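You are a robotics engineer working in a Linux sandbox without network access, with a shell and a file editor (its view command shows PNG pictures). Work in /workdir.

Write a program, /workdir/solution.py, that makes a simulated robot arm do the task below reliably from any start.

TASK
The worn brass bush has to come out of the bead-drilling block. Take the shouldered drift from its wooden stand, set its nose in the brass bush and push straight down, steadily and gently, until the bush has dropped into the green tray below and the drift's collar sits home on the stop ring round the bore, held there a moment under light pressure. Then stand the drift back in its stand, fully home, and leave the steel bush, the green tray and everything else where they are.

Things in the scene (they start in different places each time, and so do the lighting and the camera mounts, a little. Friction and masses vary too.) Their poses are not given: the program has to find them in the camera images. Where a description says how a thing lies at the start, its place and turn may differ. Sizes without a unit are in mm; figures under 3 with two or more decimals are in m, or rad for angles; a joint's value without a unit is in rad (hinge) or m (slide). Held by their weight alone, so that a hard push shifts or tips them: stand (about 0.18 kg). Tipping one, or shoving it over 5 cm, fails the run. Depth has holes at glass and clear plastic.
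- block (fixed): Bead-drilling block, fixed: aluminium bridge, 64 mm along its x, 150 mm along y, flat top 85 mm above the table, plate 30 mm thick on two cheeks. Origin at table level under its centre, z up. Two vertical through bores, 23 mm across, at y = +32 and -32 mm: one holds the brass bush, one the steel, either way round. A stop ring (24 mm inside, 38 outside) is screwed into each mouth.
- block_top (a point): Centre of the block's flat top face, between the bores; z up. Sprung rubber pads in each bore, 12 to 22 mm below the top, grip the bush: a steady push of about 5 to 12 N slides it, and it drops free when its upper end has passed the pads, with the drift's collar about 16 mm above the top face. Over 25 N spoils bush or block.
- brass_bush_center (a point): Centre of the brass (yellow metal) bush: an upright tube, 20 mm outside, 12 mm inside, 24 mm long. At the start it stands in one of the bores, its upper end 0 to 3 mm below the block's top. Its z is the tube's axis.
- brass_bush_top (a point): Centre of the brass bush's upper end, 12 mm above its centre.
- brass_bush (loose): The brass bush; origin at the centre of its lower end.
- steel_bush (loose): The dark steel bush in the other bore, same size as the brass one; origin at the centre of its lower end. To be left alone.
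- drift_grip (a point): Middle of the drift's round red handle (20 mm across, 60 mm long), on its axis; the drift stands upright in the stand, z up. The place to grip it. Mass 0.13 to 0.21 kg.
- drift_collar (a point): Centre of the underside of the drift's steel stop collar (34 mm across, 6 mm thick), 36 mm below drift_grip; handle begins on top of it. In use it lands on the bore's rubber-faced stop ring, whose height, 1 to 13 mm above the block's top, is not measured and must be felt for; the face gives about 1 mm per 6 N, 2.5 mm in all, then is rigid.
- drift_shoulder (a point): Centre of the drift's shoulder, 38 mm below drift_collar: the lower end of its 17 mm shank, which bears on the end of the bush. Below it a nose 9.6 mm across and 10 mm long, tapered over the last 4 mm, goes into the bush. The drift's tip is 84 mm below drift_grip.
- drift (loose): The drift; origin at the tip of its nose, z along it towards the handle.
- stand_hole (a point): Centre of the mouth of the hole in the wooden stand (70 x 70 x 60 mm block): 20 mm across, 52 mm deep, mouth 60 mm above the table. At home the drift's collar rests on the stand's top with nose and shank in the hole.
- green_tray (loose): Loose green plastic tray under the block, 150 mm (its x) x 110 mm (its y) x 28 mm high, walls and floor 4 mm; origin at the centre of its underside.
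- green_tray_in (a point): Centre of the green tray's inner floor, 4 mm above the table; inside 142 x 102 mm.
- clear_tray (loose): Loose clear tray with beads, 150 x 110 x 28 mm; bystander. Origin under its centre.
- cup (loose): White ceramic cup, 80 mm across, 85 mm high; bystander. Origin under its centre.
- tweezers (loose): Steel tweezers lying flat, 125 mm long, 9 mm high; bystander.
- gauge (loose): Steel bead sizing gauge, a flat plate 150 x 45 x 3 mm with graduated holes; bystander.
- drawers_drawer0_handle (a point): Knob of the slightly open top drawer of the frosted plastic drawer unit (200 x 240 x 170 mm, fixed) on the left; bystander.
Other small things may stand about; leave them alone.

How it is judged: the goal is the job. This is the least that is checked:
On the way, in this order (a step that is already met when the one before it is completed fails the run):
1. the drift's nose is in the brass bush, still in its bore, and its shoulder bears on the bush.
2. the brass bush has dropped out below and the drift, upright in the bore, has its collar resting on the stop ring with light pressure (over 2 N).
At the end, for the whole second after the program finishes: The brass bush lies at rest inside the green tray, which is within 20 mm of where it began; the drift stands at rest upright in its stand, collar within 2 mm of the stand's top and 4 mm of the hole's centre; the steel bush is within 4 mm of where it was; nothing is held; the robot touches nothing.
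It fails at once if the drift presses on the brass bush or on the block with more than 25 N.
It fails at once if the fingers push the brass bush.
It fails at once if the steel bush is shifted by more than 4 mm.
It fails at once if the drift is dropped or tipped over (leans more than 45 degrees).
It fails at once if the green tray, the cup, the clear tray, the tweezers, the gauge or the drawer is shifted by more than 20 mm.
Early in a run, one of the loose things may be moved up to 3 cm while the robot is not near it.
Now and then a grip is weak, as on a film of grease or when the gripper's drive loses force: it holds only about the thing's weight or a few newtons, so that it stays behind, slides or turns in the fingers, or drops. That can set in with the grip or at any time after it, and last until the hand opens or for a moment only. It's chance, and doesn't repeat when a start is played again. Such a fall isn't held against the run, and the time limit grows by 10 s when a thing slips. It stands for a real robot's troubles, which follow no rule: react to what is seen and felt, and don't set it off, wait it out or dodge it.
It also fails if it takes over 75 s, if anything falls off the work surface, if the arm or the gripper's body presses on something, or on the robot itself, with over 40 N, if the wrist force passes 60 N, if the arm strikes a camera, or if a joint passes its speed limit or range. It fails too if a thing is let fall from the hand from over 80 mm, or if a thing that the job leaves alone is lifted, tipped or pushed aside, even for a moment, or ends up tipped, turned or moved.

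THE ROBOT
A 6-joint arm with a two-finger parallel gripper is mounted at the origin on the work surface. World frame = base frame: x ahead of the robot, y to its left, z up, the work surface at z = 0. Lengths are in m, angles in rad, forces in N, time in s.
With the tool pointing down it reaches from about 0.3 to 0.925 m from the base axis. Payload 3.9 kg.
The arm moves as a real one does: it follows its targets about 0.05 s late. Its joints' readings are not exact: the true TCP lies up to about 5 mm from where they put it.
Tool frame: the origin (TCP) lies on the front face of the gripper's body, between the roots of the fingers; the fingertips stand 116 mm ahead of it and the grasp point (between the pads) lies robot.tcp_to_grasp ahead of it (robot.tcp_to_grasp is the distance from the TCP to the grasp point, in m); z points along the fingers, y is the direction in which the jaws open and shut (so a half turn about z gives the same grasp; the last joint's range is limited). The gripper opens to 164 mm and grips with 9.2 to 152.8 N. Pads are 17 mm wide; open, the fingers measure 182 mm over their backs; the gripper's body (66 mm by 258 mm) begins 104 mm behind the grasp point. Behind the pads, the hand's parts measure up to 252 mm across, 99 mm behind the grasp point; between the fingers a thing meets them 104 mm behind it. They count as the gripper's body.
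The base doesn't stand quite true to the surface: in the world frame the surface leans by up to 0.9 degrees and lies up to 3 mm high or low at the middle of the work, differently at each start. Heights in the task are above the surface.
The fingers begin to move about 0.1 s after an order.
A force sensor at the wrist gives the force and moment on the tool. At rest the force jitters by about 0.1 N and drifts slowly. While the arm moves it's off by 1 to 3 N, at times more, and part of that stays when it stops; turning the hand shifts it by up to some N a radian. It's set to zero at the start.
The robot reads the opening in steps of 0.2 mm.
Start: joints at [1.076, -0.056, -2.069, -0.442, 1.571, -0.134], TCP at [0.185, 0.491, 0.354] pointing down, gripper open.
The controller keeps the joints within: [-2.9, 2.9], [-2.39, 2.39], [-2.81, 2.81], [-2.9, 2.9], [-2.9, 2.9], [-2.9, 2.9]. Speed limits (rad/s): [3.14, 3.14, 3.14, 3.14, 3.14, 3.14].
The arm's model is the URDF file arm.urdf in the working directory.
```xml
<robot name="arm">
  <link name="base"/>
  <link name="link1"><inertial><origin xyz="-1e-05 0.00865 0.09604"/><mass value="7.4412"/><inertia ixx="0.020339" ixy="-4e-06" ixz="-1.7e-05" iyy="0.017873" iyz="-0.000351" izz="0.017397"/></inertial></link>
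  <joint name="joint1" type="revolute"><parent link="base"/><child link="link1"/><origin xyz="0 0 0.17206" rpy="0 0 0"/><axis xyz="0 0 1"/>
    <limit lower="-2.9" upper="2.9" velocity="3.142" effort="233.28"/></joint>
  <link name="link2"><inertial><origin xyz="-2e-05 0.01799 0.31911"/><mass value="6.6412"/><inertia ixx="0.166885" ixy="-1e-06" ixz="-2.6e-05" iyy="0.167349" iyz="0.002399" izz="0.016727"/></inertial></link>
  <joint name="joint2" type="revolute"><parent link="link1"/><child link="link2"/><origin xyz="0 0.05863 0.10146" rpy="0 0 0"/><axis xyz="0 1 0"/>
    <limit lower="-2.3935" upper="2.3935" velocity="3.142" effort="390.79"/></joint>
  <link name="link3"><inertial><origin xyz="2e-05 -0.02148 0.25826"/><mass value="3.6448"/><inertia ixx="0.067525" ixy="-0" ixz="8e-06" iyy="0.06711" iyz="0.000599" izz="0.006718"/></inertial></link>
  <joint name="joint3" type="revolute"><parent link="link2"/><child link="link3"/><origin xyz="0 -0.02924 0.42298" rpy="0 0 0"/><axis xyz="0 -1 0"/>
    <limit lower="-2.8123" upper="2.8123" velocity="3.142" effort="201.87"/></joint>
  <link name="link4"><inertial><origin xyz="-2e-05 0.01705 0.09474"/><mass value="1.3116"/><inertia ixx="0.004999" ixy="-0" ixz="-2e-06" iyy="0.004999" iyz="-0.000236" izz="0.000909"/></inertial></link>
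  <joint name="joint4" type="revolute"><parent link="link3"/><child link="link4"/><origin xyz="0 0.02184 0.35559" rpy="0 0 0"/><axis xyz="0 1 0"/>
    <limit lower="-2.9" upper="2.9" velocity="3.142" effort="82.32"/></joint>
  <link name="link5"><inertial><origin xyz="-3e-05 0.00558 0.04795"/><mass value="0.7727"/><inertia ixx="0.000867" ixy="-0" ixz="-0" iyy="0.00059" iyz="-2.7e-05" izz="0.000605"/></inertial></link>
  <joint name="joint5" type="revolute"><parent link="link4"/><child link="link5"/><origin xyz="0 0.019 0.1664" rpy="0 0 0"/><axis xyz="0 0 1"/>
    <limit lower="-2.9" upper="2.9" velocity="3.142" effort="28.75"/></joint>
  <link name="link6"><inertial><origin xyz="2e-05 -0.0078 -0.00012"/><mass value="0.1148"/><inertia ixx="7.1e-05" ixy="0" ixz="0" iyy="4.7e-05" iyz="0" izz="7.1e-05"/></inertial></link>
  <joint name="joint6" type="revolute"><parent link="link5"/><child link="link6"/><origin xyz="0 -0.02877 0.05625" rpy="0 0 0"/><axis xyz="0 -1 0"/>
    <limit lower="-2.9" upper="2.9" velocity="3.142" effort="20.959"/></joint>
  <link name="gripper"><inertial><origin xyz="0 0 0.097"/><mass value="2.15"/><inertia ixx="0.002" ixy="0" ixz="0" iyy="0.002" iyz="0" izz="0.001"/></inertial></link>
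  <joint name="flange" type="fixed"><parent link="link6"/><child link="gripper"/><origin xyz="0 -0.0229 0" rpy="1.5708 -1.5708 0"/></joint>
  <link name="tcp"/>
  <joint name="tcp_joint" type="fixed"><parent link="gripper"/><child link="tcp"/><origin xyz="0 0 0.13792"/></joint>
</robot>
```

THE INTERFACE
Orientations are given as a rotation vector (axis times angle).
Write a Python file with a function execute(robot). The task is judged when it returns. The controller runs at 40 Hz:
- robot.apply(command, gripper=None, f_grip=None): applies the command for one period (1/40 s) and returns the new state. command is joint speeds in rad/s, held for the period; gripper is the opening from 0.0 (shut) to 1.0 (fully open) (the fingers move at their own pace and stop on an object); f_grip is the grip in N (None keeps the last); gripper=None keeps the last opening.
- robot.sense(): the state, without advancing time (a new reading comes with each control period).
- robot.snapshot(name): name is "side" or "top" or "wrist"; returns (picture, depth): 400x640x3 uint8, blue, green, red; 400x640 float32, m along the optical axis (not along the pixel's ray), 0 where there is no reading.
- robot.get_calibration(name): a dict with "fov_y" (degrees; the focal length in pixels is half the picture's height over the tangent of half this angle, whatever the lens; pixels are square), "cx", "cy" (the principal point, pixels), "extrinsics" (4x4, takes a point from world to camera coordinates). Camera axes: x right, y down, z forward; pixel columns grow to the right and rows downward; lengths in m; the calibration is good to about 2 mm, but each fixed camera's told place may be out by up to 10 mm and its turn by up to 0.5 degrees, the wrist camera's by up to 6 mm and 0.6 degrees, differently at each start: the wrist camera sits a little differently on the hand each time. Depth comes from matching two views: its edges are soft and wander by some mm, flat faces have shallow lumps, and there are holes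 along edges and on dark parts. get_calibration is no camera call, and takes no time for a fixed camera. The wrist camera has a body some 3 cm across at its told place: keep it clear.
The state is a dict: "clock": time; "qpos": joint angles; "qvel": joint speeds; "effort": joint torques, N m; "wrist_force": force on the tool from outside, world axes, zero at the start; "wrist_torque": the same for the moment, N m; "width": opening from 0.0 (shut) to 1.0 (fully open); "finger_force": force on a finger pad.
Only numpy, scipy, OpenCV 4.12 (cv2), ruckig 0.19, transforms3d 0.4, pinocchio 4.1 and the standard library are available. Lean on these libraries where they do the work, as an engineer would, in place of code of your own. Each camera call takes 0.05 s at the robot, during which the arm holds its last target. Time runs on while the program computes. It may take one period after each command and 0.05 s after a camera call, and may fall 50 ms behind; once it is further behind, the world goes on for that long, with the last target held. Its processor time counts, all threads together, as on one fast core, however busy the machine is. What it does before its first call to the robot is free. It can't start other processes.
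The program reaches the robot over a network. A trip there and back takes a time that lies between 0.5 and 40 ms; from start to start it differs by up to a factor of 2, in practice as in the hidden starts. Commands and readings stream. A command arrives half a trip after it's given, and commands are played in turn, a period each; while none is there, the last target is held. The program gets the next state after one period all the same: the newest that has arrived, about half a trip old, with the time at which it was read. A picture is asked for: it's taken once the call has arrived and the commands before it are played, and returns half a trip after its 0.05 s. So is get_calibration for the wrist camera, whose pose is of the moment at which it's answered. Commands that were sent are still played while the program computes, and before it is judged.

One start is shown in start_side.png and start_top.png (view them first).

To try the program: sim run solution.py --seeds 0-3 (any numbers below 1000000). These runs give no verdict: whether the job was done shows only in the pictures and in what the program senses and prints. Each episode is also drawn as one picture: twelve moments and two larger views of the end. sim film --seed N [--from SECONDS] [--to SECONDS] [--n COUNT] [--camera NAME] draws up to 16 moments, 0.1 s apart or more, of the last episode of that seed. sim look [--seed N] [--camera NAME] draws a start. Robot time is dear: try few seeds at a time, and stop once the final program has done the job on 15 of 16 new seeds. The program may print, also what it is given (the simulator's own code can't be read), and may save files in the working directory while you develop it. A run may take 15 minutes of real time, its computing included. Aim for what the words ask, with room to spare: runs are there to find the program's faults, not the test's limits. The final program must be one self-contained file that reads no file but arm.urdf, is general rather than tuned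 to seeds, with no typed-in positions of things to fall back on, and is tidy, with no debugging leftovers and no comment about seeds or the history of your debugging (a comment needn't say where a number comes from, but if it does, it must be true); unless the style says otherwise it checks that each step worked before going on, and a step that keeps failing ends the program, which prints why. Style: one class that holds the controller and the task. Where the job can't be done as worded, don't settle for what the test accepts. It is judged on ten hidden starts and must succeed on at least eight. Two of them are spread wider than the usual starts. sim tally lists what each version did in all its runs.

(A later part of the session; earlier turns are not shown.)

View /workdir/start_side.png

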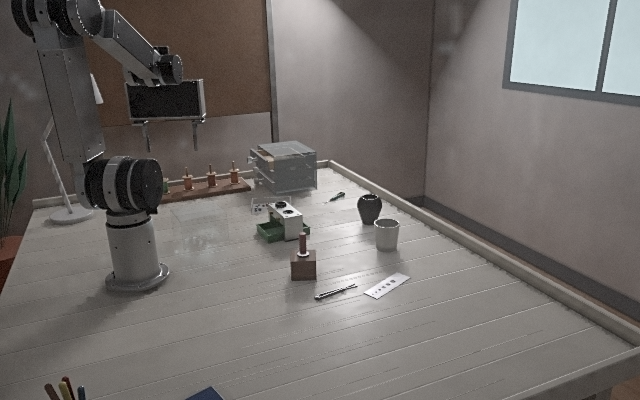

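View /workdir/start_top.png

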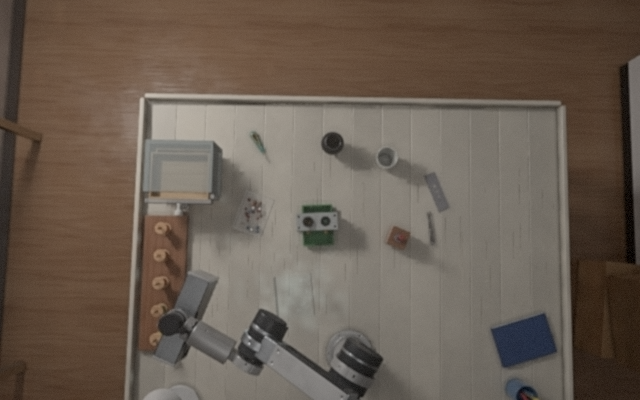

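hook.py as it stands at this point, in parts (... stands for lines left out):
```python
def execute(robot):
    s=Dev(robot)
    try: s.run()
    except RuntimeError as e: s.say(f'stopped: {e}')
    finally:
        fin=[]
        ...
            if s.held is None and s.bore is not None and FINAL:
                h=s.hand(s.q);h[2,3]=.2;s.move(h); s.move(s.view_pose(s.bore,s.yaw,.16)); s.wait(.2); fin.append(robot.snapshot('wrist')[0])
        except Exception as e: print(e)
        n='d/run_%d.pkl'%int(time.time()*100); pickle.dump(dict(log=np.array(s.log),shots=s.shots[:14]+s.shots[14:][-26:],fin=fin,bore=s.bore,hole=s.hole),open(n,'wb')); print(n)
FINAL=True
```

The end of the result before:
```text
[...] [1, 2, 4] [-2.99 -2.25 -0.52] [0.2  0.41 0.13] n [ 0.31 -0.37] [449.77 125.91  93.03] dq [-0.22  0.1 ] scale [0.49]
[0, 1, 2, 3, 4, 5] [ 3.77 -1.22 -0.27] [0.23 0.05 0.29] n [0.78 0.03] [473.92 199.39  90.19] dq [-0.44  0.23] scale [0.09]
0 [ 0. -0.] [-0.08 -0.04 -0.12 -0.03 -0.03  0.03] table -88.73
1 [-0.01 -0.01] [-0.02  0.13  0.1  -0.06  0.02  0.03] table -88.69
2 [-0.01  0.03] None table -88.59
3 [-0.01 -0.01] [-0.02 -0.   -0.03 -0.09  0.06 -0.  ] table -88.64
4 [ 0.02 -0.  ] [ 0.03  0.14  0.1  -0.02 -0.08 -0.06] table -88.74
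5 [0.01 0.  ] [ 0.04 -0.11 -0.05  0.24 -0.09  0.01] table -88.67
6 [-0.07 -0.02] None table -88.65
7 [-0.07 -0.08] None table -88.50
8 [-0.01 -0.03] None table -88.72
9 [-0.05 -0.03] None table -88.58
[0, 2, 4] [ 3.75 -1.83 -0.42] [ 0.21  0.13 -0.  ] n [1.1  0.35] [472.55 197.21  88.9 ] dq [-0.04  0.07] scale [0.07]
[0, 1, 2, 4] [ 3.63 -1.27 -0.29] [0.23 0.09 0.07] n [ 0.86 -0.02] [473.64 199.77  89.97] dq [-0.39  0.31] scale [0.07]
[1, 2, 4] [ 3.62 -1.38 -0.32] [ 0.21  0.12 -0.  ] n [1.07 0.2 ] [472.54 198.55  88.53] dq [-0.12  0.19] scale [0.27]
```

```bash
cd /workdir; cat > solution.py <<'E'
"""Push the brass bush out of the bead-drilling block and put the drift back in its stand.

Poses are 4x4 matrices. The "hand" frame has the tool's axes and its origin at the grasp point.
The drift's frame has its origin in the middle of the handle and z towards the tip, so that a
square grip is the identity. Once the block is surveyed, the work frame is level with the table.
"""
from collections import deque
from itertools import product
from types import SimpleNamespace

import cv2
import numpy as np
import pinocchio as pin
from ruckig import InputParameter, Ruckig, Trajectory
from scipy import ndimage
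from scipy.optimize import least_squares

DT = 1 / 40
UP = np.array([0.0, 0.0, 1.0])
FLIP = np.diag([1.0, -1.0, -1.0])

# From the descriptions of robot and task.
STROKE, FINGERTIP, PAD_WIDTH = 0.164, 0.012, 0.017
BLOCK_TOP, BORE_SPACING, RING_RADIUS, RING_MAX_RISE = 0.085, 0.064, 0.019, 0.013
STAND_TOP, STAND_SIDE, HOLE_RADIUS = 0.060, 0.070, 0.010
HANDLE_RADIUS, HANDLE_END, DRIFT_WEIGHT = 0.010, 0.030, 1.7
COLLAR, SHOULDER, TIP = 0.036, 0.074, 0.084      # below the middle of the handle
DRIFT_CYLINDERS = np.array([[HANDLE_RADIUS, -HANDLE_END, HANDLE_END],     # radius, from z, to z
                            [0.017, HANDLE_END, COLLAR],
                            [0.0085, COLLAR, SHOULDER],
                            [0.0048, SHOULDER, TIP]])

JOINT_SPEED = 2.4
LOOK_HEIGHT, SEARCH_HEIGHT = 0.155, 0.30         # of the grasp point
JAW_GAP = 0.046
GRIP_FORCE = 80.0
TOUCH_FORCE = 3.5
PUSH_SPEED, PUSH_LIMIT = 0.005, 18.0
SEAT_FORCES = (5.5, 12.0)                        # the collar is held on the ring between these
UPRIGHT, TOPPLED = np.radians(4), np.radians(25)
MAP_CELL = 0.004
MAX_SETBACKS = 6


class BushRemover:
    """Arm controller, perception and task sequence."""

    def __init__(self, robot):
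        self.model = pin.buildModelFromUrdf("arm.urdf")
        self.data = self.model.createData()
        self.tcp = self.model.getFrameId("tcp")
        self.robot = robot
        self.state = robot.sense()
        self.joint_offsets = np.zeros(6)
        self.q = self.joints()                         # joint target
        self.forces = deque([np.zeros(3)], maxlen=3)
        self.force_zero = np.zeros(3)
        self.base = np.eye(4)                          # robot base in the work frame
        self.tcp_to_hand = self.pose([0, 0, robot.tcp_to_grasp])
        self.lens = robot.get_calibration("wrist")
        self.mount = np.linalg.inv(self.lens["extrinsics"] @ self.hand())   # camera in the hand
        self.depth_scale = 1.0

        self.yaw = 0.0             # of the hand while it works
        self.carry_yaw = 0.0       # of the drift in the present grip
        self.carry_height = 0.0    # of the handle between stand and block
        self.scenery = None        # points on the things on the table, from the top camera
        self.bore = None           # middle of the face of the brass bush's stop ring, as seen
        self.hole = None           # mouth of the stand's hole
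        self.drift_place = None    # where the drift was last known to be
        self.held = None           # drift in the hand frame, None while nothing is held
        self.bush_out = False

    # ------------------------------------------------------------------ geometry

    @staticmethod
    def pose(position, rotation=np.eye(3)):
        pose = np.eye(4)
        pose[:3, :3], pose[:3, 3] = rotation, position
        return pose

    @staticmethod
    def transform(pose, points):
        return points @ pose[:3, :3].T + pose[:3, 3]

    @staticmethod
    def turn_onto(a, b):
        """The smallest rotation that takes direction a to direction b."""
        return pin.Quaternion.FromTwoVectors(np.array(a, float), np.array(b, float)).matrix()

    @staticmethod
    def pointing_down(yaw, pitch=0.0, roll=0.0):
        """Rotation with z down and x at this yaw; a positive pitch swings z towards x."""
        return pin.rpy.rpyToMatrix(float(roll), -float(pitch), float(yaw)) @ FLIP

    @staticmethod
    def attitude(pose):
        """Yaw, pitch and roll for `pointing_down`; the yaw is within half a turn of the arm's bearing."""
        roll, pitch, yaw = pin.rpy.matrixToRpy(pose[:3, :3] @ FLIP)
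        bearing = np.arctan2(pose[1, 3], pose[0, 3])
        return np.array([bearing + (yaw - bearing + np.pi) % (2 * np.pi) - np.pi, -pitch, roll])

    @staticmethod
    def lean(drift):
        return np.arccos(np.clip(-drift[2, 2], -1, 1))

    def joints(self):
        return np.array(self.state["qpos"]) + self.joint_offsets

    def hand(self, q=None):
        """Pose of the hand at the given joint angles, by default the measured ones."""
        pin.framesForwardKinematics(self.model, self.data, self.joints() if q is None else q)
        return self.base @ self.data.oMf[self.tcp].homogeneous @ self.tcp_to_hand

    def drift(self):
        return self.hand() @ self.held

    def solve(self, hand, q):
        """Joint angles near q that give the hand this pose, or None."""
        goal = np.linalg.inv(self.base) @ hand @ np.linalg.inv(self.tcp_to_hand)
        for _ in range(20):
            jacobian = pin.computeFrameJacobian(self.model, self.data, q, self.tcp, pin.LOCAL_WORLD_ALIGNED)
            now = pin.updateFramePlacement(self.model, self.data, self.tcp)
            error = np.r_[goal[:3, 3] - now.translation, pin.log3(goal[:3, :3] @ now.rotation.T)]
            if np.abs(error).max() < 1e-6:
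                return q if np.all(np.abs(q) < self.model.upperPositionLimit - 0.03) else None
            q = q + np.linalg.lstsq(jacobian, error, rcond=1e-4)[0]
        return None

    def between(self, start, goal, share):
        attitude = (1 - share) * self.attitude(start) + share * self.attitude(goal)
        return self.pose((1 - share) * start[:3, 3] + share * goal[:3, 3], self.pointing_down(*attitude))

    def reachable(self, *hands):
        """Whether the arm can pass through these poses in turn, well away from its singularities."""
        q = self.q
        for start, goal in zip((self.hand(q),) + hands, hands):
            for share in np.linspace(0.1, 1, 10):
                q = self.solve(self.between(start, goal, share), q)
                if q is None or abs(q[2]) < 0.3 or abs(np.sin(q[4])) < 0.3:
                    return False
        return True

    # ------------------------------------------------------------------ controller

    def say(self, text):
        print(f"[{self.state['clock']:5.1f} s] {text}")

    def step(self, q, **gripper):
        speed = (q - self.q) / DT
        speed /= max(1.0, np.abs(speed).max() / JOINT_SPEED)
        self.state = self.robot.apply(speed, **gripper)
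        self.q = self.q + speed * DT
        self.forces.append(self.base[:3, :3] @ self.state["wrist_force"])

    def step_to(self, hand):
        q = self.solve(hand, self.q)
        if q is None:
            raise RuntimeError(f"the arm cannot reach {np.round(hand[:3, 3], 3)}")
        self.step(q)
        while np.abs(q - self.q).max() > 1e-9:
            self.step(q)

    def wait(self, seconds, **gripper):
        for _ in range(round(seconds / DT)):
            self.step(self.q, **gripper)

    def force(self):
        return np.mean(self.forces, axis=0) - self.force_zero

    def zero_force(self):
        self.wait(0.15)
        readings = []
        for _ in range(6):
            self.wait(DT)
            readings.append(self.forces[-1])
        self.force_zero = np.mean(readings, axis=0)

    def jaw_gap(self):
        return self.state["width"] * STROKE

    def set_jaws(self, gap):
        self.wait(0.15, gripper=gap / STROKE, f_grip=GRIP_FORCE)
        for _ in range(30):
            before = self.jaw_gap()
            self.wait(0.1)
            if abs(self.jaw_gap() - before) < 0.0005:
                break

    def jaws_on_handle(self):
        return abs(self.jaw_gap() - 2 * HANDLE_RADIUS) < 0.004

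    def grip_is_firm(self):
        return self.jaws_on_handle() and self.state["finger_force"] > GRIP_FORCE / 2

    def move(self, goal, speed=0.45, accel=1.2, guard=12.0):
        """Move the hand in a straight line. False if it bumped or lost the drift on the way."""
        start = self.hand(self.q)
        turn = np.linalg.norm(self.attitude(goal) - self.attitude(start))
        length = max(np.linalg.norm(goal[:3, 3] - start[:3, 3]), 0.25 * turn, 1e-6)
        limits, profile = InputParameter(1), Trajectory(1)
        limits.current_position, limits.target_position = [0.0], [length]
        limits.max_velocity, limits.max_acceleration, limits.max_jerk = [speed], [accel], [6 * accel]
        Ruckig(1).calculate(limits, profile)
        allowed = np.linalg.norm(self.force()) + guard + 4 * turn       # turning shifts the force reading
        trail = deque([self.q], maxlen=7)
        for t in np.arange(DT, profile.duration + DT, DT):
            self.step_to(self.between(start, goal, profile.at_time(min(t, profile.duration))[0][0] / length))
            if np.linalg.norm(self.force()) > allowed:
                self.say("met something on the way")
                for q in reversed(trail):
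                    self.step(q)
                return False
            if self.held is not None and not self.jaws_on_handle():
                return False
            trail.append(self.q)
        return True

    def travel(self, goal, **limits):
        """A move of the empty hand, which has to arrive."""
        if not self.move(goal, **limits):
            raise RuntimeError("the hand's way is blocked")

    def move_drift(self, position, **limits):
        """Bring the drift, upright, to have the middle of its handle here."""
        return self.move(self.pose(position, self.pointing_down(self.carry_yaw)) @ np.linalg.inv(self.held), **limits)

    def creep(self, speed, sideways=None):
        """One period of going down; unless told how to move sideways, give way to side forces."""
        if sideways is None:
            side = self.force()[:2]
            size = np.linalg.norm(side)
            sideways = np.clip(0.0007 * (size - 1.0), 0.0, 0.002) * side / max(size, 1e-9)
        hand = self.hand(self.q)
        hand[:3, 3] += np.r_[sideways, -speed] * DT
        self.step_to(hand)

    def feel_down(self, height, speed, limit=TOUCH_FORCE):
        """Lower the drift's handle to this height. False if it was stopped or lost first."""
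        while self.drift()[2, 3] > height:
            load = self.force()[2]
            if load > limit or not self.jaws_on_handle():
                return False
            self.creep(speed * min(1.0, 0.2 + 2 * (1 - load / limit)))
        return True

    # ------------------------------------------------------------------ images

    @staticmethod
    def focal_length(lens):
        return 200 / np.tan(np.radians(lens["fov_y"]) / 2)

    def make_view(self, picture, depth, lens, camera):
        """A picture with colours relative to the table's and a 3D point for each pixel."""
        rows, cols = np.indices(depth.shape, np.float32)
        scale = depth / np.float32(self.focal_length(lens))
        local = np.dstack([(cols - lens["cx"]) * scale, (rows - lens["cy"]) * scale, depth])
        points = cv2.transform(local.astype(np.float32), camera[:3])
        points[depth <= 0] = np.nan
        table = np.abs(points[::8, ::8, 2]) < 0.03
        if table.sum() < 20:
            raise RuntimeError("the camera does not see the table")
        white = np.maximum(np.median(picture[::8, ::8][table], axis=0), 1)
        return SimpleNamespace(colour=picture / white.astype(np.float32), points=points, lens=lens, camera=camera)

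    def look(self, settle=0.0):
        self.wait(settle)
        picture, depth = self.robot.snapshot("wrist")
        self.state = self.robot.sense()
        return self.make_view(picture, depth * np.float32(self.depth_scale), self.lens, self.hand() @ self.mount)

    def view_pose(self, point, yaw, height, ahead=None):
        """Hand pose that has the point right under the camera, or `ahead` of the fingers."""
        rotation = self.pointing_down(yaw)
        offset = [self.mount[0, 3] if ahead is None else ahead, self.mount[1, 3], 0]
        return self.pose(np.r_[point[:2], height] - rotation @ offset, rotation)

    def sample(self, view, image, points):
        """Values of an image of this view where the 3D points appear in it."""
        local = self.transform(np.linalg.inv(view.camera), points)
        scale = self.focal_length(view.lens) / local[..., 2]
        pixels = [local[..., 1] * scale + view.lens["cy"], local[..., 0] * scale + view.lens["cx"]]
        return ndimage.map_coordinates(image.astype(np.float32), pixels, order=1, mode="nearest")

    @staticmethod
    def brightness(view):
        return np.log(sum(cv2.split(view.colour)) / 3 + 0.06)

    @staticmethod
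    def redness(view):
        """High on the red handle, about zero on wood and grey."""
        blue, green, red = cv2.split(view.colour)
        return (red - green - np.maximum(green - blue, 0)) / (blue + green + red + 0.2)

    @staticmethod
    def around(view, centre, inner, outer, depth=0.02):
        """Mask of the pixels whose points lie in a level ring about the centre."""
        x, y, z = (view.points[..., i] - float(centre[i]) for i in range(3))
        square = x * x + y * y
        return (square >= inner ** 2) & (square < outer ** 2) & (np.abs(z) < depth)

    @staticmethod
    def fit_plane(points):
        """Slopes and offset (z = a x + b y + c) of the nearly level surface that most points lie on."""
        terms = np.c_[points[:, :2], np.ones(len(points))]
        error = points[:, 2] - np.median(points[:, 2])
        for tolerance in (0.02, 0.01, 0.005, 0.0025):
            near = np.abs(error) < max(tolerance, 1.5 * np.median(np.abs(error)))
            plane = np.linalg.lstsq(terms[near], points[near, 2], rcond=None)[0]
            error = points[:, 2] - terms @ plane
        return plane

    def fit_circle(self, view, image, centre, radius, wall=0.0):
        """Centre of a level circle at whose edge the image rises outwards, or None.

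        `wall` is the height of a side wall, whose foot forms the outline where it faces the camera.
        """
        angles = np.linspace(0, 2 * np.pi, 72, endpoint=False)
        rays = np.c_[np.cos(angles), np.sin(angles), np.zeros(72)]
        terms = np.c_[rays[:, :2], np.ones(72)]
        centre = np.array(centre, float)
        for reach in (0.005, 0.003, 0.002):
            offsets = np.arange(-reach, reach, 0.0001)
            points = centre + rays[:, None] * (radius + offsets)[:, None]
            points[rays @ (view.camera[:3, 3] - centre) > radius, :, 2] -= wall
            slope = ndimage.gaussian_filter1d(self.sample(view, image, points), 4, order=1, mode="nearest")
            edge_mm = 1000 * offsets[slope.argmax(axis=1)]
            fit = least_squares(lambda x: terms @ x - edge_mm, np.zeros(3), lambda x: terms,
                                loss="cauchy", f_scale=0.3, ftol=1e-4)
            centre[:2] += fit.x[:2] / 1000
        return centre if np.mean(np.abs(fit.fun) < 0.6) > 0.55 and abs(fit.x[2]) < 1.5 else None

    @staticmethod
    def drift_distance(points, middle, axis):
        """Signed distance of the points from the surface of a drift."""
        along = (points - middle) @ axis
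        radial = np.linalg.norm(points - middle - along[:, None] * axis, axis=1)
        radius, low, high = DRIFT_CYLINDERS.T
        out = radial[:, None] - radius
        beyond = np.maximum(low - along[:, None], along[:, None] - high)
        outside = np.hypot(np.maximum(out, 0), np.maximum(beyond, 0))
        return (outside + np.minimum(np.maximum(out, beyond), 0)).min(axis=1)

    def fit_drift(self, points, guess, freedoms):
        """Fit a drift to the points, free in the listed ones of its x, y, z, roll and pitch.

        Returns its pose and the number of points that lie on it.
        """
        def moved(x):
            change = np.zeros(6)
            change[freedoms] = x
            return guess @ self.pose(change[:3] / 1000, pin.exp3(change[3:] / 50))

        def distance_mm(x, points):
            drift = moved(x)
            return 1000 * self.drift_distance(points, drift[:3, 3], drift[:3, 2])

        x = np.zeros(len(freedoms))
        for gate_mm in (8, 3):
            near = points[np.abs(distance_mm(x, points)) < gate_mm]
            if len(near) < 30:
                return guess, 0
            x = least_squares(distance_mm, x, args=(near[::1 + len(near) // 700],), loss="cauchy",
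                              f_scale=0.7, ftol=1e-3, max_nfev=25).x
        return moved(x), np.sum(np.abs(distance_mm(x, points)) < 1.5)

    # ------------------------------------------------------------------ finding block and stand

    def survey_table(self):
        """Rough places of block and stand from the top camera, by matching their outlines."""
        lens = self.robot.get_calibration("top")
        view = self.make_view(*self.robot.snapshot("top"), lens, np.linalg.inv(lens["extrinsics"]))
        plane = self.fit_plane(view.points[self.around(view, np.zeros(3), 0.1, 0.7, depth=0.04)][::7])
        height = np.nan_to_num(view.points[..., 2] - view.points[..., :2] @ plane[:2] - plane[2])
        height = cv2.medianBlur(height.astype(np.float32), 3)
        raised = (height > 0.03) & (height < 0.2) & self.around(view, np.zeros(3), 0.2, 1.2, depth=0.25)
        self.scenery = np.c_[view.points[raised][:, :2], height[raised]]

        x, y = np.mgrid[0.15:0.95:MAP_CELL, -0.7:0.7:MAP_CELL]
        table = plane[0] * x + plane[1] * y + plane[2]
        in_reach = (np.hypot(x, y) > 0.28) & (np.hypot(x, y) < 0.93)

        def layer(image, level):
            return self.sample(view, image, np.dstack([x, y, table + level]))

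        def box_mean(image, length, width, angle=0.0):
            u, v = np.mgrid[-27:28, -27:28] * MAP_CELL
            c, s = np.cos(angle), np.sin(angle)
            box = (np.abs(c * u + s * v) < length / 2) & (np.abs(c * v - s * u) < width / 2)
            return cv2.filter2D(image, -1, (box / box.sum()).astype(np.float32))

        def outline(level, length, width, angles):
            top = layer(np.abs(height - level) < 0.02, level)
            return 2 * np.max([box_mean(top, length, width, a) - box_mean(top, length + 0.04, width + 0.04, a)
                               for a in angles], axis=0)

        def best(score, level):
            i = np.unravel_index(np.argmax(np.where(in_reach, score, -1)), score.shape)
            return np.array([x[i], y[i], table[i] + level])

        blue, green, red = cv2.split(view.colour)
        tray = np.minimum(3 * box_mean(layer(green > 1.2 * np.maximum(red, blue), 0.02), 0.16, 0.16), 0.5)
        block = best(outline(BLOCK_TOP, 0.150, 0.064, np.arange(12) * np.pi / 12) + tray, BLOCK_TOP)
        wood = box_mean(layer(red > 1.15 * green, STAND_TOP), 0.06, 0.06)
        handle = box_mean(layer(self.redness(view) > 0.1, STAND_TOP + COLLAR), 0.03, 0.03)
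        stand = best(outline(STAND_TOP, STAND_SIDE, STAND_SIDE, np.arange(4) * np.pi / 8) + wood / 2 + handle, STAND_TOP)
        drift = np.linalg.norm(self.scenery[:, :2] - stand[:2], axis=1) < 0.04
        self.scenery[drift, 2] = np.minimum(self.scenery[drift, 2], STAND_TOP)
        return block, stand

    @staticmethod
    def height_under(places, points, radius):
        """Height of the tallest of the points within the radius of each place."""
        corner = places[:, :2].min(axis=0) - radius - MAP_CELL
        shape = ((places[:, :2].max(axis=0) + radius - corner) / MAP_CELL).astype(int) + 2
        cells = np.floor((points[:, :2] - corner) / MAP_CELL).astype(int)
        inside = np.all((cells >= 0) & (cells < shape), axis=1)
        heights = np.zeros(shape)
        np.maximum.at(heights, tuple(cells[inside].T), points[inside, 2])
        heights = ndimage.maximum_filter(heights, 2 * round(radius / MAP_CELL) + 1)
        return heights[tuple(((places[:, :2] - corner) / MAP_CELL).astype(int).T)]

    def find_rings(self, view, near):
        """The block's two stop rings, the one round the yellower bush first, or None."""
        on_top = self.around(view, near, 0, 0.09)
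        if on_top.sum() < 1500:
            return None
        x, y = np.mgrid[-0.09:0.09:0.001, -0.09:0.09:0.001] + near[:2, None, None]
        grid = np.dstack([x, y, np.full_like(x, np.median(view.points[on_top, 2]) + RING_MAX_RISE / 3)])
        brightness = self.brightness(view)
        distance_mm = np.hypot(*np.mgrid[-28:29, -28:29])
        face, rim = (distance_mm > 13) & (distance_mm < 18), (distance_mm > 22) & (distance_mm < 28)
        contrast = cv2.filter2D(self.sample(view, brightness, grid), -1, rim / rim.sum() - face / face.sum())
        contrast *= cv2.filter2D(self.sample(view, on_top, grid), -1, rim / rim.sum()) > 0.7
        first = grid.reshape(-1, 3)[contrast.argmax()]
        contrast *= np.abs(np.linalg.norm(grid - first, axis=2) - BORE_SPACING) < 0.004
        if contrast.max() < 0.2:
            return None
        rings = []
        for centre in (first, grid.reshape(-1, 3)[contrast.argmax()]):
            for _ in range(2):
                face, rim = self.around(view, centre, 0.014, 0.017), self.around(view, centre, 0.023, 0.029)
                if min(face.sum(), rim.sum()) < 20:
                    return None
                centre[2] = np.median(view.points[face, 2])
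                rise = centre[2] - np.median(view.points[rim, 2])
                centre = self.fit_circle(view, brightness, centre, RING_RADIUS, wall=rise)
                if centre is None:
                    return None
            angles = np.linspace(0, 2 * np.pi, 60)
            bush = centre - (rise + 0.0015) * UP + 0.008 * np.c_[np.cos(angles), np.sin(angles), 0 * angles]
            blue, red = (self.sample(view, view.colour[..., i], bush).mean() for i in (0, 2))
            rings.append(SimpleNamespace(centre=centre, rise=rise, yellow=(red - blue) / (red + blue + 0.1)))
        if abs(np.linalg.norm((rings[0].centre - rings[1].centre)[:2]) - BORE_SPACING) > 0.002:
            return None
        return sorted(rings, key=lambda ring: -ring.yellow)

    def survey_block(self, near):
        """View the block with the hand at several turns and heights. Returns the sightings."""
        bearing = np.arctan2(near[1], near[0])
        sightings = []
        for turn, extra in ((1.3, 0), (0.4, 0.09), (-0.4, 0), (-1.3, 0), (-0.9, 0.07), (0, 0), (0.9, 0.04), (1.4, 0)):
            self.travel(self.view_pose(near, bearing + turn, LOOK_HEIGHT + near[2] - BLOCK_TOP + extra, ahead=0.06))
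            view = self.look(settle=0.4)
            rings = self.find_rings(view, near)
            if rings is None or rings[0].yellow - rings[1].yellow < 0.04:
                self.say("no clear view of the two bushes")
                continue
            near = np.mean([ring.centre - ring.rise * UP for ring in rings], axis=0)
            points = view.points[::4, 120:520:4].reshape(-1, 3)
            table = self.fit_plane(points[np.abs(points[:, 2] - near[2] + BLOCK_TOP) < 0.015])
            to_camera = np.linalg.inv(view.camera)
            sightings.append(SimpleNamespace(
                q=self.joints(), high=extra > 0, rise=rings[0].rise, normal=to_camera[:3, :3] @ np.r_[-table[:2], 1],
                centres=self.transform(to_camera, np.array([ring.centre for ring in rings]))))
            if len(sightings) >= 4 and any(seen.high for seen in sightings):
                return sightings
        raise RuntimeError("cannot make out the block's bores and the brass bush")

    def calibrate(self, sightings):
        """Fit camera mount, wrist offsets, depth scale, table slope and both rings to the sightings.

        Levels the work frame, sets `bore` and returns the centre of the block's top.
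        """
        def unpack(x):
            return (self.mount @ self.pose(x[:3], pin.exp3(x[3:6])), np.r_[0, 0, 0, x[6:8], 0], 1 + x[8],
                    np.r_[x[9:11], 1], x[11:].reshape(2, 3))

        def misfit(x):
            mount, offsets, scale, normal, rings = unpack(x)
            errors = [x[:3] / 0.004, x[3:6] / 0.007, x[6:9] / 0.01,
                      [(np.linalg.norm((rings[0] - rings[1])[:2]) - BORE_SPACING) / 0.0002]]
            for seen in sightings:
                camera = self.hand(seen.q + offsets) @ mount
                errors.append((camera[:3, :3] @ seen.normal - normal)[:2] / 0.0015)
                errors.append((self.transform(camera, scale * seen.centres) - rings).ravel() / 0.0002)
            return np.concatenate(errors)

        rings = self.transform(self.hand(sightings[0].q) @ self.mount, sightings[0].centres)
        fit = least_squares(misfit, np.r_[np.zeros(11), rings.ravel()], x_scale=0.001, ftol=1e-5)
        if np.abs(fit.fun).max() > 8:
            raise RuntimeError("the views of the block do not agree")
        self.mount, self.joint_offsets, self.depth_scale, normal, rings = unpack(fit.x)
        level = self.turn_onto(normal, UP)
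        self.bore = np.r_[rings[0, :2], BLOCK_TOP + np.mean([seen.rise for seen in sightings])]
        self.base = self.pose(self.bore - level @ rings[0], level)
        self.q = self.joints()
        return np.r_[rings.mean(axis=0)[:2], BLOCK_TOP]

    def locate_stand(self, view):
        """Update `hole` from the outline of the stand's top, if all of it is in view."""
        top = self.around(view, self.hole, 0, 0.09, depth=0.005)
        count, labels, stats, _ = cv2.connectedComponentsWithStats(
            cv2.morphologyEx(top.astype(np.uint8), cv2.MORPH_OPEN, np.ones((3, 3), np.uint8)))
        if count < 2:
            return
        points = view.points[labels == 1 + stats[1:, cv2.CC_STAT_AREA].argmax()]
        centre, sides, _ = cv2.minAreaRect(1000 * points[:, :2])
        if np.abs(np.array(sides) / 1000 - STAND_SIDE).max() < 0.004:
            self.hole = np.r_[np.array(centre) / 1000, np.median(points[:, 2])]

    def locate_hole(self, view):
        """Update `hole` from the edge of the empty hole, or else from the stand's outline."""
        self.locate_stand(view)
        mouth = self.fit_circle(view, self.brightness(view), self.hole, HOLE_RADIUS)
        if mouth is not None:
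            self.hole = mouth

    # ------------------------------------------------------------------ finding the drift

    def spot_drift(self, view):
        """Pose of a drift that stands or lies in this view, or None."""
        redness = self.redness(view)
        red = (redness > 0.1) & (view.points[..., 2] < view.camera[2, 3] - 0.15)
        _, labels, stats, _ = cv2.connectedComponentsWithStats(
            cv2.morphologyEx(red.astype(np.uint8), cv2.MORPH_CLOSE, np.ones((3, 3), np.uint8)))
        best, best_area = None, 0.0004
        for label in 1 + np.argsort(-stats[1:, cv2.CC_STAT_AREA])[:3]:
            handle = view.points[(labels == label) & red].astype(float)
            if len(handle) < 40:
                continue
            centre = np.median(handle, axis=0)
            pixel_area = ((view.camera[2, 3] - centre[2]) / self.focal_length(view.lens)) ** 2
            if len(handle) * pixel_area < 0.00015:
                continue
            end = np.median(handle[handle[:, 2] > np.percentile(handle[:, 2], 80) - 0.002], axis=0)
            guesses = [(end - HANDLE_END * UP, -UP)]
            variances, directions = np.linalg.eigh(np.cov(handle.T))
            if variances[2] > 0.009 ** 2:
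                guesses += [(centre - 0.007 * UP, sign * directions[:, 2]) for sign in (1, -1)]
            points = view.points[self.around(view, centre, 0, 0.1, depth=0.1) & (view.points[..., 2] > 0.004)]
            for middle, axis in guesses:
                guess = self.pose(middle, self.turn_onto(-UP, axis) @ self.pointing_down(self.yaw))
                drift, count = self.fit_drift(points, guess, [0, 1, 2, 3, 4])
                if count * pixel_area > best_area:
                    best, best_area = drift, count * pixel_area
        if best is not None and self.lean(best) < UPRIGHT:
            end = self.transform(best, -HANDLE_END * UP)
            sharp = self.fit_circle(view, -redness, end, HANDLE_RADIUS)
            best = self.pose((end if sharp is None else sharp) - HANDLE_END * UP, self.pointing_down(self.yaw))
        return best

    def find_drift(self):
        """Pose of the drift at rest, and the view from right above in which it was measured."""
        searches = [0.0, 1.4, -1.4]
        previous = None
        for _ in range(12):
            if previous is None or self.lean(previous) < TOPPLED:
                height = max(LOOK_HEIGHT, self.drift_place[2] + 0.06)
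            else:
                height = LOOK_HEIGHT + 0.02
            self.travel(self.view_pose(self.drift_place, self.yaw, height))
            view = self.look(settle=0.3)
            drift = self.spot_drift(view)
            while drift is None:
                if not searches:
                    raise RuntimeError("cannot find the drift")
                self.travel(self.view_pose(self.drift_place, self.yaw + searches.pop(0), SEARCH_HEIGHT))
                drift = self.spot_drift(self.look(settle=0.3))
                view = None
            miss = np.linalg.norm(drift[:3, 3] - self.drift_place)
            self.drift_place = drift[:3, 3]
            if view is not None and miss < (0.008 if self.lean(drift) < UPRIGHT else 0.0015):
                return drift, view
            previous = drift
        raise RuntimeError("the drift does not come to rest")

    def fit_held(self, views, guess):
        """Pose in the hand frame of the drift between the jaws, or None."""
        points = np.concatenate([
            self.transform(self.mount @ np.linalg.inv(view.camera), view.points[:300, 240:390].reshape(-1, 3))
            for view in views])
        points = points[(np.abs(points[:, 1]) < HANDLE_RADIUS / 2) & (np.linalg.norm(points, axis=1) < 0.1)]
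        some = points[::1 + len(points) // 500]
        slid = [guess @ self.pose(slide * UP) for slide in np.arange(-0.024, 0.045, 0.003)]
        guess = max(slid, key=lambda g: np.sum(np.abs(self.drift_distance(some, g[:3, 3], g[:3, 2])) < 0.002))
        held, count = self.fit_drift(points, guess, [0, 2, 4])
        return held if count > 250 * len(views) else None

    @staticmethod
    def slant(held):
        """Angle from the fingers to the drift, about the direction in which the jaws shut."""
        return np.arctan2(held[0, 2], held[2, 2])

    def grip_kept(self, view):
        """Whether the drift still sits in the fingers as it did.

        If it has shifted, `held` is brought up to date; if it is gone, the hand opens.
        """
        views = [view]
        for frames in (1, 5):
            views += [self.look() for _ in range(frames - len(views))]
            now = self.fit_held(views, self.held) if self.jaws_on_handle() else None
            if now is None:
                if self.jaws_on_handle() and frames == 1:
                    continue
                self.say("the drift has left the fingers")
                self.release()
                return False
            shift, turn = np.linalg.norm((now - self.held)[:3, 3]), abs(self.slant(now) - self.slant(self.held))
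            if shift < 0.0013 and turn < np.radians(3):
                return True
        self.say(f"the drift slid {1000 * shift:.1f} mm and turned {np.degrees(turn):.1f} degrees in the fingers")
        self.held = now if turn > np.radians(2) else self.pose(now[:3, 3], self.held[:3, :3])
        return False

    # ------------------------------------------------------------------ handling the drift

    def hand_fits(self, hand, nearby=None):
        """Whether the hand can come down to this pose: its body over the scenery, its fingers over `nearby`."""
        body = np.mgrid[-0.033:0.034:0.022, -0.13:0.131:0.02, -0.26:-0.09:0.02].reshape(3, -1).T
        body = self.transform(hand, np.vstack([body, self.mount[:3, 3] + [0.02, 0, 0.015]]))
        if np.any(body[:, 2] < self.height_under(body, self.scenery, 0.016) + 0.012):
            return False
        if nearby is None:
            return True
        fingers = np.array([[x, side * (JAW_GAP / 2 + y + 0.25 * (FINGERTIP - z)), z] for x, side, y, z in product(
            (-PAD_WIDTH / 2, 0, PAD_WIDTH / 2), (-1, 1), (-0.012, 0, 0.008), np.arange(FINGERTIP, -0.1, -0.008))])
        fingers = self.transform(hand, fingers)
        return np.all(fingers[:, 2] >= self.height_under(fingers, nearby, 0.004))

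    def plan_slanted_grip(self, drift, view):
        """For a toppled drift: a hand pose to grip it from and a yaw at which to stand it in the stand."""
        points = view.points[self.around(view, np.r_[drift[:2, 3], 0.07], 0, 0.15, depth=0.062)]
        nearby = points[self.drift_distance(points, drift[:3, 3], drift[:3, 2]) > 0.006]
        heading = np.arctan2(drift[1, 2], drift[0, 2])
        bearing = np.arctan2(self.hole[1], self.hole[0])
        for twist, slant, along in product((0, 0.15, -0.15, 0.3, -0.3), np.radians([50, 60, 40, 70]), (0, -0.012)):
            tilt = self.lean(drift) - slant
            position = self.transform(drift, along * UP)
            position[2] = max(position[2], FINGERTIP * np.cos(tilt) + PAD_WIDTH / 2 * abs(np.sin(tilt)) + 0.002)
            hand = self.pose(position, self.pointing_down(heading + twist, tilt))
            above = self.pose(np.r_[position[:2], self.carry_height], hand[:3, :3])
            if not (self.hand_fits(hand, nearby) and self.reachable(above, hand)):
                continue
            for yaw in bearing + np.array([0, 0.6, -0.6, 1.2, -1.2, 1.8, -1.8]):
                rotation = self.pointing_down(yaw, -slant)
                over = self.pose(np.r_[self.hole[:2], self.carry_height], rotation)
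                home = self.pose(self.hole + COLLAR * UP, rotation)
                if self.hand_fits(home) and self.reachable(above, over, home):
                    return hand, yaw
        raise RuntimeError("the fallen drift lies where the hand cannot take it")

    def pick(self, drift, view):
        """Grip the drift by its handle and measure how it sits in the fingers."""
        if self.lean(drift) < TOPPLED:
            hand, self.carry_yaw = drift, self.yaw
            self.travel(hand @ self.pose(-0.055 * UP))
            arrived = self.move(hand, speed=0.1, accel=0.5, guard=6.0)
        else:
            self.say("the drift has toppled; taking it at a slant")
            hand, self.carry_yaw = self.plan_slanted_grip(drift, view)
            self.travel(self.pose(np.r_[hand[:2, 3], self.carry_height], hand[:3, :3]))
            arrived = self.move(self.pose(0.025 * UP) @ hand, speed=0.15, accel=0.6, guard=6.0)
            if arrived:
                self.zero_force()
                self.move(hand, speed=0.015, accel=0.1, guard=4.0)      # may end with the fingertips on the table
        if arrived:
            self.zero_force()
            self.force_zero[2] -= DRIFT_WEIGHT
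            self.set_jaws(0.0)
        held = None
        if arrived and self.grip_is_firm():
            expected = np.linalg.inv(self.hand()) @ drift
            rotation = pin.exp3(np.array([0, self.slant(expected), 0]))
            held = self.fit_held([self.look() for _ in range(4)], self.pose(expected[:3, 3] * [1, 0, 1], rotation))
        if held is None:
            self.say("no firm grip on the handle")
            self.release()
            return False
        self.held = self.pose(held[:3, 3], rotation) if self.lean(drift) < UPRIGHT else held
        return True

    def release(self):
        """Open the jaws and draw the hand up, clear of the handle."""
        if self.held is not None:
            self.drift_place = self.drift()[:3, 3]
        self.held = None
        self.set_jaws(JAW_GAP)
        hand = self.hand(self.q)
        hand[2, 3] = max(hand[2, 3] + 0.06, LOOK_HEIGHT) if hand[2, 3] < self.carry_height - 0.01 else hand[2, 3]
        self.travel(hand, speed=0.2, accel=0.6)

    def put_down(self, height):
        """Lower the drift until it is borne, which is at this height at the lowest, and let go."""
        if self.held is not None:
            if self.feel_down(height + 0.004, 0.02):
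                self.feel_down(height - 0.002, 0.004)
            self.release()

    def lift(self):
        """Lift the drift to the carrying height; if the grip proves weak, put it back and let go."""
        start = self.drift()
        if not self.grip_is_firm():
            self.say("the grip has gone weak")
            self.release()
            return False
        direction = -start[:3, 2] if self.lean(start) < TOPPLED else UP
        way = direction * (self.carry_height - start[2, 3]) / direction[2]
        self.move(self.pose(way) @ self.hand(self.q), speed=0.12, accel=0.4)
        if self.grip_kept(self.look(settle=0.1)) and self.grip_is_firm():
            return True
        if self.held is not None:
            self.say("putting the drift back for a new grip")
            if self.lean(start) < UPRIGHT:
                self.move_drift(np.r_[start[:2, 3], self.drift()[2, 3]])
            self.zero_force()
            self.put_down(start[2, 3])
        return False

    def carry(self, target):
        """Carry the drift to above the target. Returns a view from there, or None if it was lost."""
        for _ in range(4):
            if self.drift()[2, 3] < self.carry_height - 0.003:
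                self.move(self.pose((self.carry_height - self.drift()[2, 3]) * UP) @ self.hand(self.q))
            arrived = self.move_drift(np.r_[target[:2], self.carry_height], accel=0.9, guard=8.0)
            view = self.look(settle=0.25)
            if self.grip_kept(view) and arrived:
                return view
            if self.held is None:
                return None
        raise RuntimeError("cannot carry the drift without it shifting")

    def inside(self, mouth):
        """Whether the held drift is upright with its shoulder in the hole that has this mouth."""
        shoulder = self.transform(self.drift(), SHOULDER * UP)
        return (self.lean(self.drift()) < UPRIGHT and np.linalg.norm((shoulder - mouth)[:2]) < 0.005
                and shoulder[2] < mouth[2] - 0.002)

    def insert(self, axis, clear, deep):
        """Lower the handle from the height `clear` to `deep`, trying beside the axis if the drift catches."""
        offsets = [(0.0, 0.0)] + [(0.002 * np.cos(a), 0.002 * np.sin(a)) for a in np.radians([0, 180, 60, 240, 120, 300])]
        for offset in offsets:
            self.move_drift(np.r_[axis[:2] + offset, clear], speed=0.04, accel=0.25, guard=4.0)
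            self.zero_force()
            if self.feel_down(deep, 0.006):
                return True
            self.say("the drift did not go in")
            self.move(self.pose(0.003 * UP) @ self.hand(), speed=0.04, accel=0.25)
            self.grip_kept(self.look(settle=0.1))
            if self.held is None:
                break
        return False

    # ------------------------------------------------------------------ the task

    def collar_rise(self):
        return self.drift()[2, 3] - COLLAR - BLOCK_TOP

    def push_bush(self):
        """Push steadily until the bush lets go or the collar nears the ring."""
        next_check, resisted = 0.032, False
        while self.jaws_on_handle():
            rise, load = self.collar_rise(), self.force()[2]
            resisted |= load > TOUCH_FORCE
            if rise < self.bore[2] - BLOCK_TOP + 0.001 or (resisted and load < 1.5 and rise < 0.019):
                return True
            if load > PUSH_LIMIT:
                self.say("the bush does not give")
                self.move(self.pose(0.003 * UP) @ self.hand(), speed=0.02, accel=0.2)
                return False
            if 0.019 < rise < next_check and (load < TOUCH_FORCE or not self.grip_is_firm()):
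                next_check = rise - 0.004
                if not self.grip_kept(self.look()):
                    return False
            self.creep(PUSH_SPEED * min(1.0, 0.3 + 2 * (1 - load / PUSH_LIMIT)))
        return False

    def seat_collar(self):
        """Feel for the stop ring and hold the collar on it for a second under light pressure."""
        ring = self.bore[2] - BLOCK_TOP
        low, high = SEAT_FORCES
        pressed_for, deadline = 0.0, self.state["clock"] + 9.0
        while pressed_for < 1.0:
            rise, load = self.collar_rise(), self.force()[2]
            if rise < ring - 0.004 or self.state["clock"] > deadline or not self.jaws_on_handle():
                self.say("the stop ring was not felt")
                return False
            pressed_for = pressed_for + DT if load > TOUCH_FORCE and rise < ring + 0.0015 else 0.0
            if rise > ring + 0.0015 and load < TOUCH_FORCE:
                off_centre = (self.bore - (self.hand(self.q) @ self.held)[:3, 3])[:2]
                self.creep(PUSH_SPEED, sideways=np.clip(2 * off_centre, -0.002, 0.002))
            else:
                speed = 0.0005 * (low + 1 - load) if load < low else -0.0003 * max(load - high, 0)
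                self.creep(min(speed, 0.0025), sideways=np.zeros(2))
        if not self.grip_kept(self.look()):
            return False
        self.say(f"bush out; collar held on the stop ring, {1000 * rise:.1f} mm above the block, with {load:.1f} N")
        return True

    def remove_bush(self):
        if not self.inside(self.bore):
            if not self.lift() or self.carry(self.bore) is None:
                return False
            if not self.insert(self.bore, BLOCK_TOP + TIP + 0.003, BLOCK_TOP + SHOULDER + 0.0015):
                if self.held is not None:
                    self.stow()
                return False
        self.bush_out = self.push_bush() and self.seat_collar()
        if not self.bush_out and self.held is not None:
            self.grip_kept(self.look())
            self.put_down(self.bore[2] + COLLAR)
        return self.bush_out

    def stow(self):
        """Stand the drift in its stand, feel that it is home and let go."""
        if not self.inside(self.hole):
            view = self.carry(self.hole) if self.lift() else None
            if view is None:
                return False
            self.locate_hole(view)
            self.move_drift(self.hole + (TIP + 0.015) * UP, speed=0.12, accel=0.5, guard=6.0)
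            if not self.insert(self.hole, self.hole[2] + SHOULDER + 0.003, self.hole[2] + SHOULDER - 0.004):
                return False
        self.put_down(self.hole[2] + COLLAR)
        return True

    def is_home(self, drift):
        error = drift[:3, 3] - self.hole - COLLAR * UP
        return self.lean(drift) < UPRIGHT and np.linalg.norm(error[:2]) < 0.004 and abs(error[2]) < 0.002

    def survey(self):
        """Find block, brass bush and stand, and choose how to hold the hand between them."""
        self.wait(DT, gripper=JAW_GAP / STROKE)
        rough_block, stand = self.survey_table()
        block = self.calibrate(self.survey_block(rough_block))
        self.scenery[:, :2] += (block - rough_block)[:2]
        self.hole = np.r_[(stand + block - rough_block)[:2], STAND_TOP]
        self.drift_place = self.hole + COLLAR * UP
        self.yaw = np.arctan2(self.bore[1] + self.hole[1], self.bore[0] + self.hole[0])
        tallest = self.height_under(np.linspace(self.bore, self.hole, 30), self.scenery, 0.04).max()
        self.carry_height = max(tallest, BLOCK_TOP + RING_MAX_RISE) + 0.02 + TIP
        self.say(f"brass bush at {np.round(self.bore[:2], 3)}, stand near {np.round(self.hole[:2], 3)}")

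    def run(self):
        self.survey()
        setbacks = 0
        while setbacks <= MAX_SETBACKS:
            if self.held is None:
                drift, view = self.find_drift()
                self.locate_stand(view)
                if self.bush_out and self.is_home(drift):
                    self.say("done: the drift is home in its stand")
                    return
                worked = self.pick(drift, view)
                setbacks += self.bush_out
            elif self.bush_out or abs(self.slant(self.held)) > TOPPLED:
                worked = self.stow()
            else:
                worked = self.remove_bush()
            setbacks += not worked
        raise RuntimeError("too many steps had to be repeated")


def execute(robot):
    remover = BushRemover(robot)
    try:
        remover.run()
    except RuntimeError as reason:
        remover.wait(0.2)
        remover.say(f"stopped: {reason}")
E
cat > hook.py <<'E'

import pickle,time,os
V=False
class Dev(BushRemover):
    def __init__(s,r):
        s.log=[];s.shots=[];s.weak=False;super().__init__(r)
    def step(s,q,**g):
        super().step(q,**g); st=s.state
        s.log.append((st['clock'],*s.hand()[:3,3],*s.hand(s.q)[:3,3],*(s.forces[-1]-s.force_zero),st['width']*164,st['finger_force'],*st['wrist_torque']))
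        w=s.held is not None and s.jaws_on_handle() and st['finger_force']<40
        if w!=s.weak: s.say('  WEAK %s %.1f'%(w,st['finger_force'])); s.weak=w
    def make_view(s,p,d,l,c):
        s.shots.append((s.state['clock'],cv2.imencode('.png',p[:300] if len(s.shots) else p)[1],(d[:300 if len(s.shots) else 400]*2e4).clip(0,65535).astype(np.uint16),l,c,s.mount.copy())); return super().make_view(p,d,l,c)
    def fit_held(s,v,g):
        f=super().fit_held(v,g); n=lambda h:np.round([h[0,3]*1e3,h[2,3]*1e3,s.slant(h)*57.3],1)
        if V or len(v)>1: s.say('  fit%d %s exp %s'%(len(v),None if f is None else n(f),n(g)))
        return f
    def calibrate(s,x):
        r=super().calibrate(x); s.say('  dq %s scale %.4f rise %.1f yellow %s'%(np.round(s.joint_offsets[3:5]*57.3,2),s.depth_scale,s.bore[2]*1e3-85,s.yel)); return r
    def locate_hole(s,v):
        h=s.hole.copy(); s.locate_stand(v); h1=s.hole.copy(); super().locate_hole(v); s.say('  stand %s hole %s'%(np.round((h1-h)*1e3,1),np.round((s.hole-h)*1e3,1)))
    def find_rings(s,v,n):
        r=super().find_rings(v,n); s.yel=r and [round(float(x.yellow),2) for x in r]; return r
    def is_home(s,d):
        s.say('  home err %s lean %.1f'%(np.round((d[:3,3]-s.hole-COLLAR*UP)*1e3,1),s.lean(d)*57.3)); return super().is_home(d)
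    def stat(s,tag,f,*a):
        i=len(s.log); r=f(*a); L=np.array(s.log[i:])
        if len(L): s.say('  %s %s Fmax %.1f side %.1f'%(tag,r,L[:,9].max(),np.hypot(L[:,7],L[:,8]).max()))
        return r
    def push_bush(s): return s.stat('push',super().push_bush)
    def seat_collar(s): return s.stat('seat',super().seat_collar)
    def put_down(s,h): return s.stat('put',super().put_down,h)
    def feel_down(s,h,v,limit=TOUCH_FORCE):
        i=len(s.log); r=super().feel_down(h,v,limit); L=np.array(s.log[i:])
        if v==0.006 and len(L): s.say('  insert %s Fmax %.1f Tside/L %s'%(r,L[:,9].max(),np.round((L[-3:,[13,12]].mean(0)-L[:3,[13,12]].mean(0))/.32*[-1,1],2)))
        return r
#INJECT
def execute(robot):
    s=Dev(robot)
    try: s.run()
    except RuntimeError as e: s.say(f'stopped: {e}')
    finally:
        n='d/run_%d.pkl'%int(time.time()*100); pickle.dump(dict(log=np.array(s.log),shots=s.shots[:10]+s.shots[10:][-36:],bore=s.bore,hole=s.hole,yaw=s.yaw,scenery=s.scenery,base=s.base,carry=s.carry_height),open(n,'wb')); print(n)
E
rm d/run_*; (cat solution.py; sed 's/V=False/V=True/' hook.py) > dev.py; sim run dev.py --seeds 1,4,5
```

```text
seed 1: ran (39.83 s, 0.96 s of it while the program computed)
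  peaks (forces smoothed over 0.04 s; joint_speed as a share of its limit): {'wrist_N': 9.74, 'joint_speed': 0.69}
  printed:
    [  7.4 s]   dq [-0.59  0.18] scale 0.9994 rise 3.9 yellow [0.1, -0.05]
    [  7.4 s] brass bush at [0.475 0.2  ], stand near [ 0.445 -0.122]
    [ 12.0 s]   fit4 [-0.6  0.6  0.7] exp [-0.1  0.1 -0. ]
    [ 13.6 s]   fit1 [-0.7  0.3  0.1] exp [-0.6  0.6 -0. ]
    [ 15.4 s]   fit1 [-0.6  0.5  0.3] exp [-0.6  0.6 -0. ]
    [ 18.8 s]   insert True Fmax 0.3 Tside/L [0.02 0.01]
    [ 23.7 s]   push True Fmax 10.2 side 2.0
    [ 27.3 s]   fit1 [-0.6  0.5 -0.3] exp [-0.6  0.6 -0. ]
    [ 27.3 s] bush out; collar held on the stop ring, 3.6 mm above the block, with 9.0 N
    [ 27.3 s]   seat True Fmax 9.2 side 6.0
    [ 28.6 s]   fit1 [-0.6  0.6  0.2] exp [-0.6  0.6 -0. ]
    [ 30.4 s]   fit1 [-0.7  0.4 -0.2] exp [-0.6  0.6 -0. ]
    [ 30.4 s]   stand [-0.7 -0.1 -0.3] hole [ 1.6 -0.1 -0.3]
    [ 33.6 s]   insert True Fmax 3.3 Tside/L [-0.35  0.08]
    [ 37.4 s]   put None Fmax 7.4 side 2.4
    [ 38.5 s]   home err [ 0.9  0.  -0.2] lean 0.0
    [ 38.5 s] done: the drift is home in its stand
    d/run_179922400648.pkl
seed 4: ran (39.63 s, 1.47 s of it while the program computed)
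  peaks (forces smoothed over 0.04 s; joint_speed as a share of its limit): {'wrist_N': 7.02, 'joint_speed': 0.73}
  printed:
    [  7.9 s]   dq [-0.49  0.21] scale 1.0000 rise 6.3 yellow [0.13, -0.04]
    [  7.9 s] brass bush at [0.477 0.174], stand near [ 0.482 -0.1  ]
    [ 12.3 s]   fit4 [-0.5  0.4  0.6] exp [-0.2  0.1 -0. ]
    [ 13.9 s]   fit1 [-0.8  0.2  0.5] exp [-0.5  0.4 -0. ]
    [ 15.6 s]   fit1 [-0.2  0.3  0.7] exp [-0.5  0.4 -0. ]
    [ 19.0 s]   insert True Fmax 0.4 Tside/L [-0.02 -0.03]
    [ 23.8 s]   push True Fmax 9.2 side 1.7
    [ 27.2 s]   fit1 [-0.7  0.4  0.3] exp [-0.5  0.4 -0. ]
    [ 27.2 s] bush out; collar held on the stop ring, 5.2 mm above the block, with 6.3 N
    [ 27.2 s]   seat True Fmax 6.4 side 3.0
    [ 28.5 s]   fit1 [-0.7  0.2  0.6] exp [-0.5  0.4 -0. ]
    [ 30.1 s]   fit1 [-0.5  0.2  0.3] exp [-0.5  0.4 -0. ]
    [ 30.1 s]   stand [-0.6 -0.3 -0.2] hole [-0.6  0.  -0.2]
    [ 33.3 s]   insert True Fmax 0.4 Tside/L [-0.  0.]
    [ 37.1 s]   put None Fmax 7.0 side 1.6
    [ 38.2 s]   home err [ 0.2 -1.4 -0. ] lean 0.0
    [ 38.2 s] done: the drift is home in its stand
    d/run_179922399778.pkl
seed 5: ran (39.48 s, 0.71 s of it while the program computed)
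  peaks (forces smoothed over 0.04 s; joint_speed as a share of its limit): {'wrist_N': 9.77, 'joint_speed': 0.76}
  printed:
    [  7.2 s]   dq [-0.48  0.17] scale 0.9993 rise 3.8 yellow [0.17, -0.05]
    [  7.2 s] brass bush at [0.468 0.271], stand near [ 0.416 -0.056]
    [ 11.9 s]   fit4 [0.5 0.3 1.3] exp [-0.1  0.1 -0. ]
    [ 13.4 s]   fit1 [0.3 0.1 0.5] exp [ 0.5  0.3 -0. ]
    [ 15.2 s]   fit1 [0.8 0.4 1.6] exp [ 0.5  0.3 -0. ]
    [ 18.6 s]   insert True Fmax 1.0 Tside/L [-0.08  0.04]
    [ 23.4 s]   push True Fmax 10.8 side 2.1
    [ 27.1 s]   fit1 [0.3 0.3 0.8] exp [ 0.5  0.3 -0. ]
    [ 27.1 s] bush out; collar held on the stop ring, 3.7 mm above the block, with 8.7 N
    [ 27.1 s]   seat True Fmax 8.8 side 6.1
    [ 28.4 s]   fit1 [0.4 0.3 1.4] exp [ 0.5  0.3 -0. ]
    [ 30.1 s]   fit1 [0.8 0.4 1.9] exp [ 0.5  0.3 -0. ]
    [ 30.1 s]   stand [ 1.2  0.4 -0.2] hole [ 0.5  0.1 -0.2]
    [ 33.3 s]   insert True Fmax 0.4 Tside/L [0.15 0.04]
    [ 37.1 s]   put None Fmax 6.6 side 1.7
    [ 38.2 s]   home err [ 1.4 -0.4 -0. ] lean 0.0
    [ 38.2 s] done: the drift is home in its stand
    d/run_179922400833.pkl
seed 1 drawn, picture: /workdir/pics/film_16_1.png
seed 4 drawn, picture: /workdir/pics/film_16_4.png
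seed 5 drawn, picture: /workdir/pics/film_16_5.png
3 run
```

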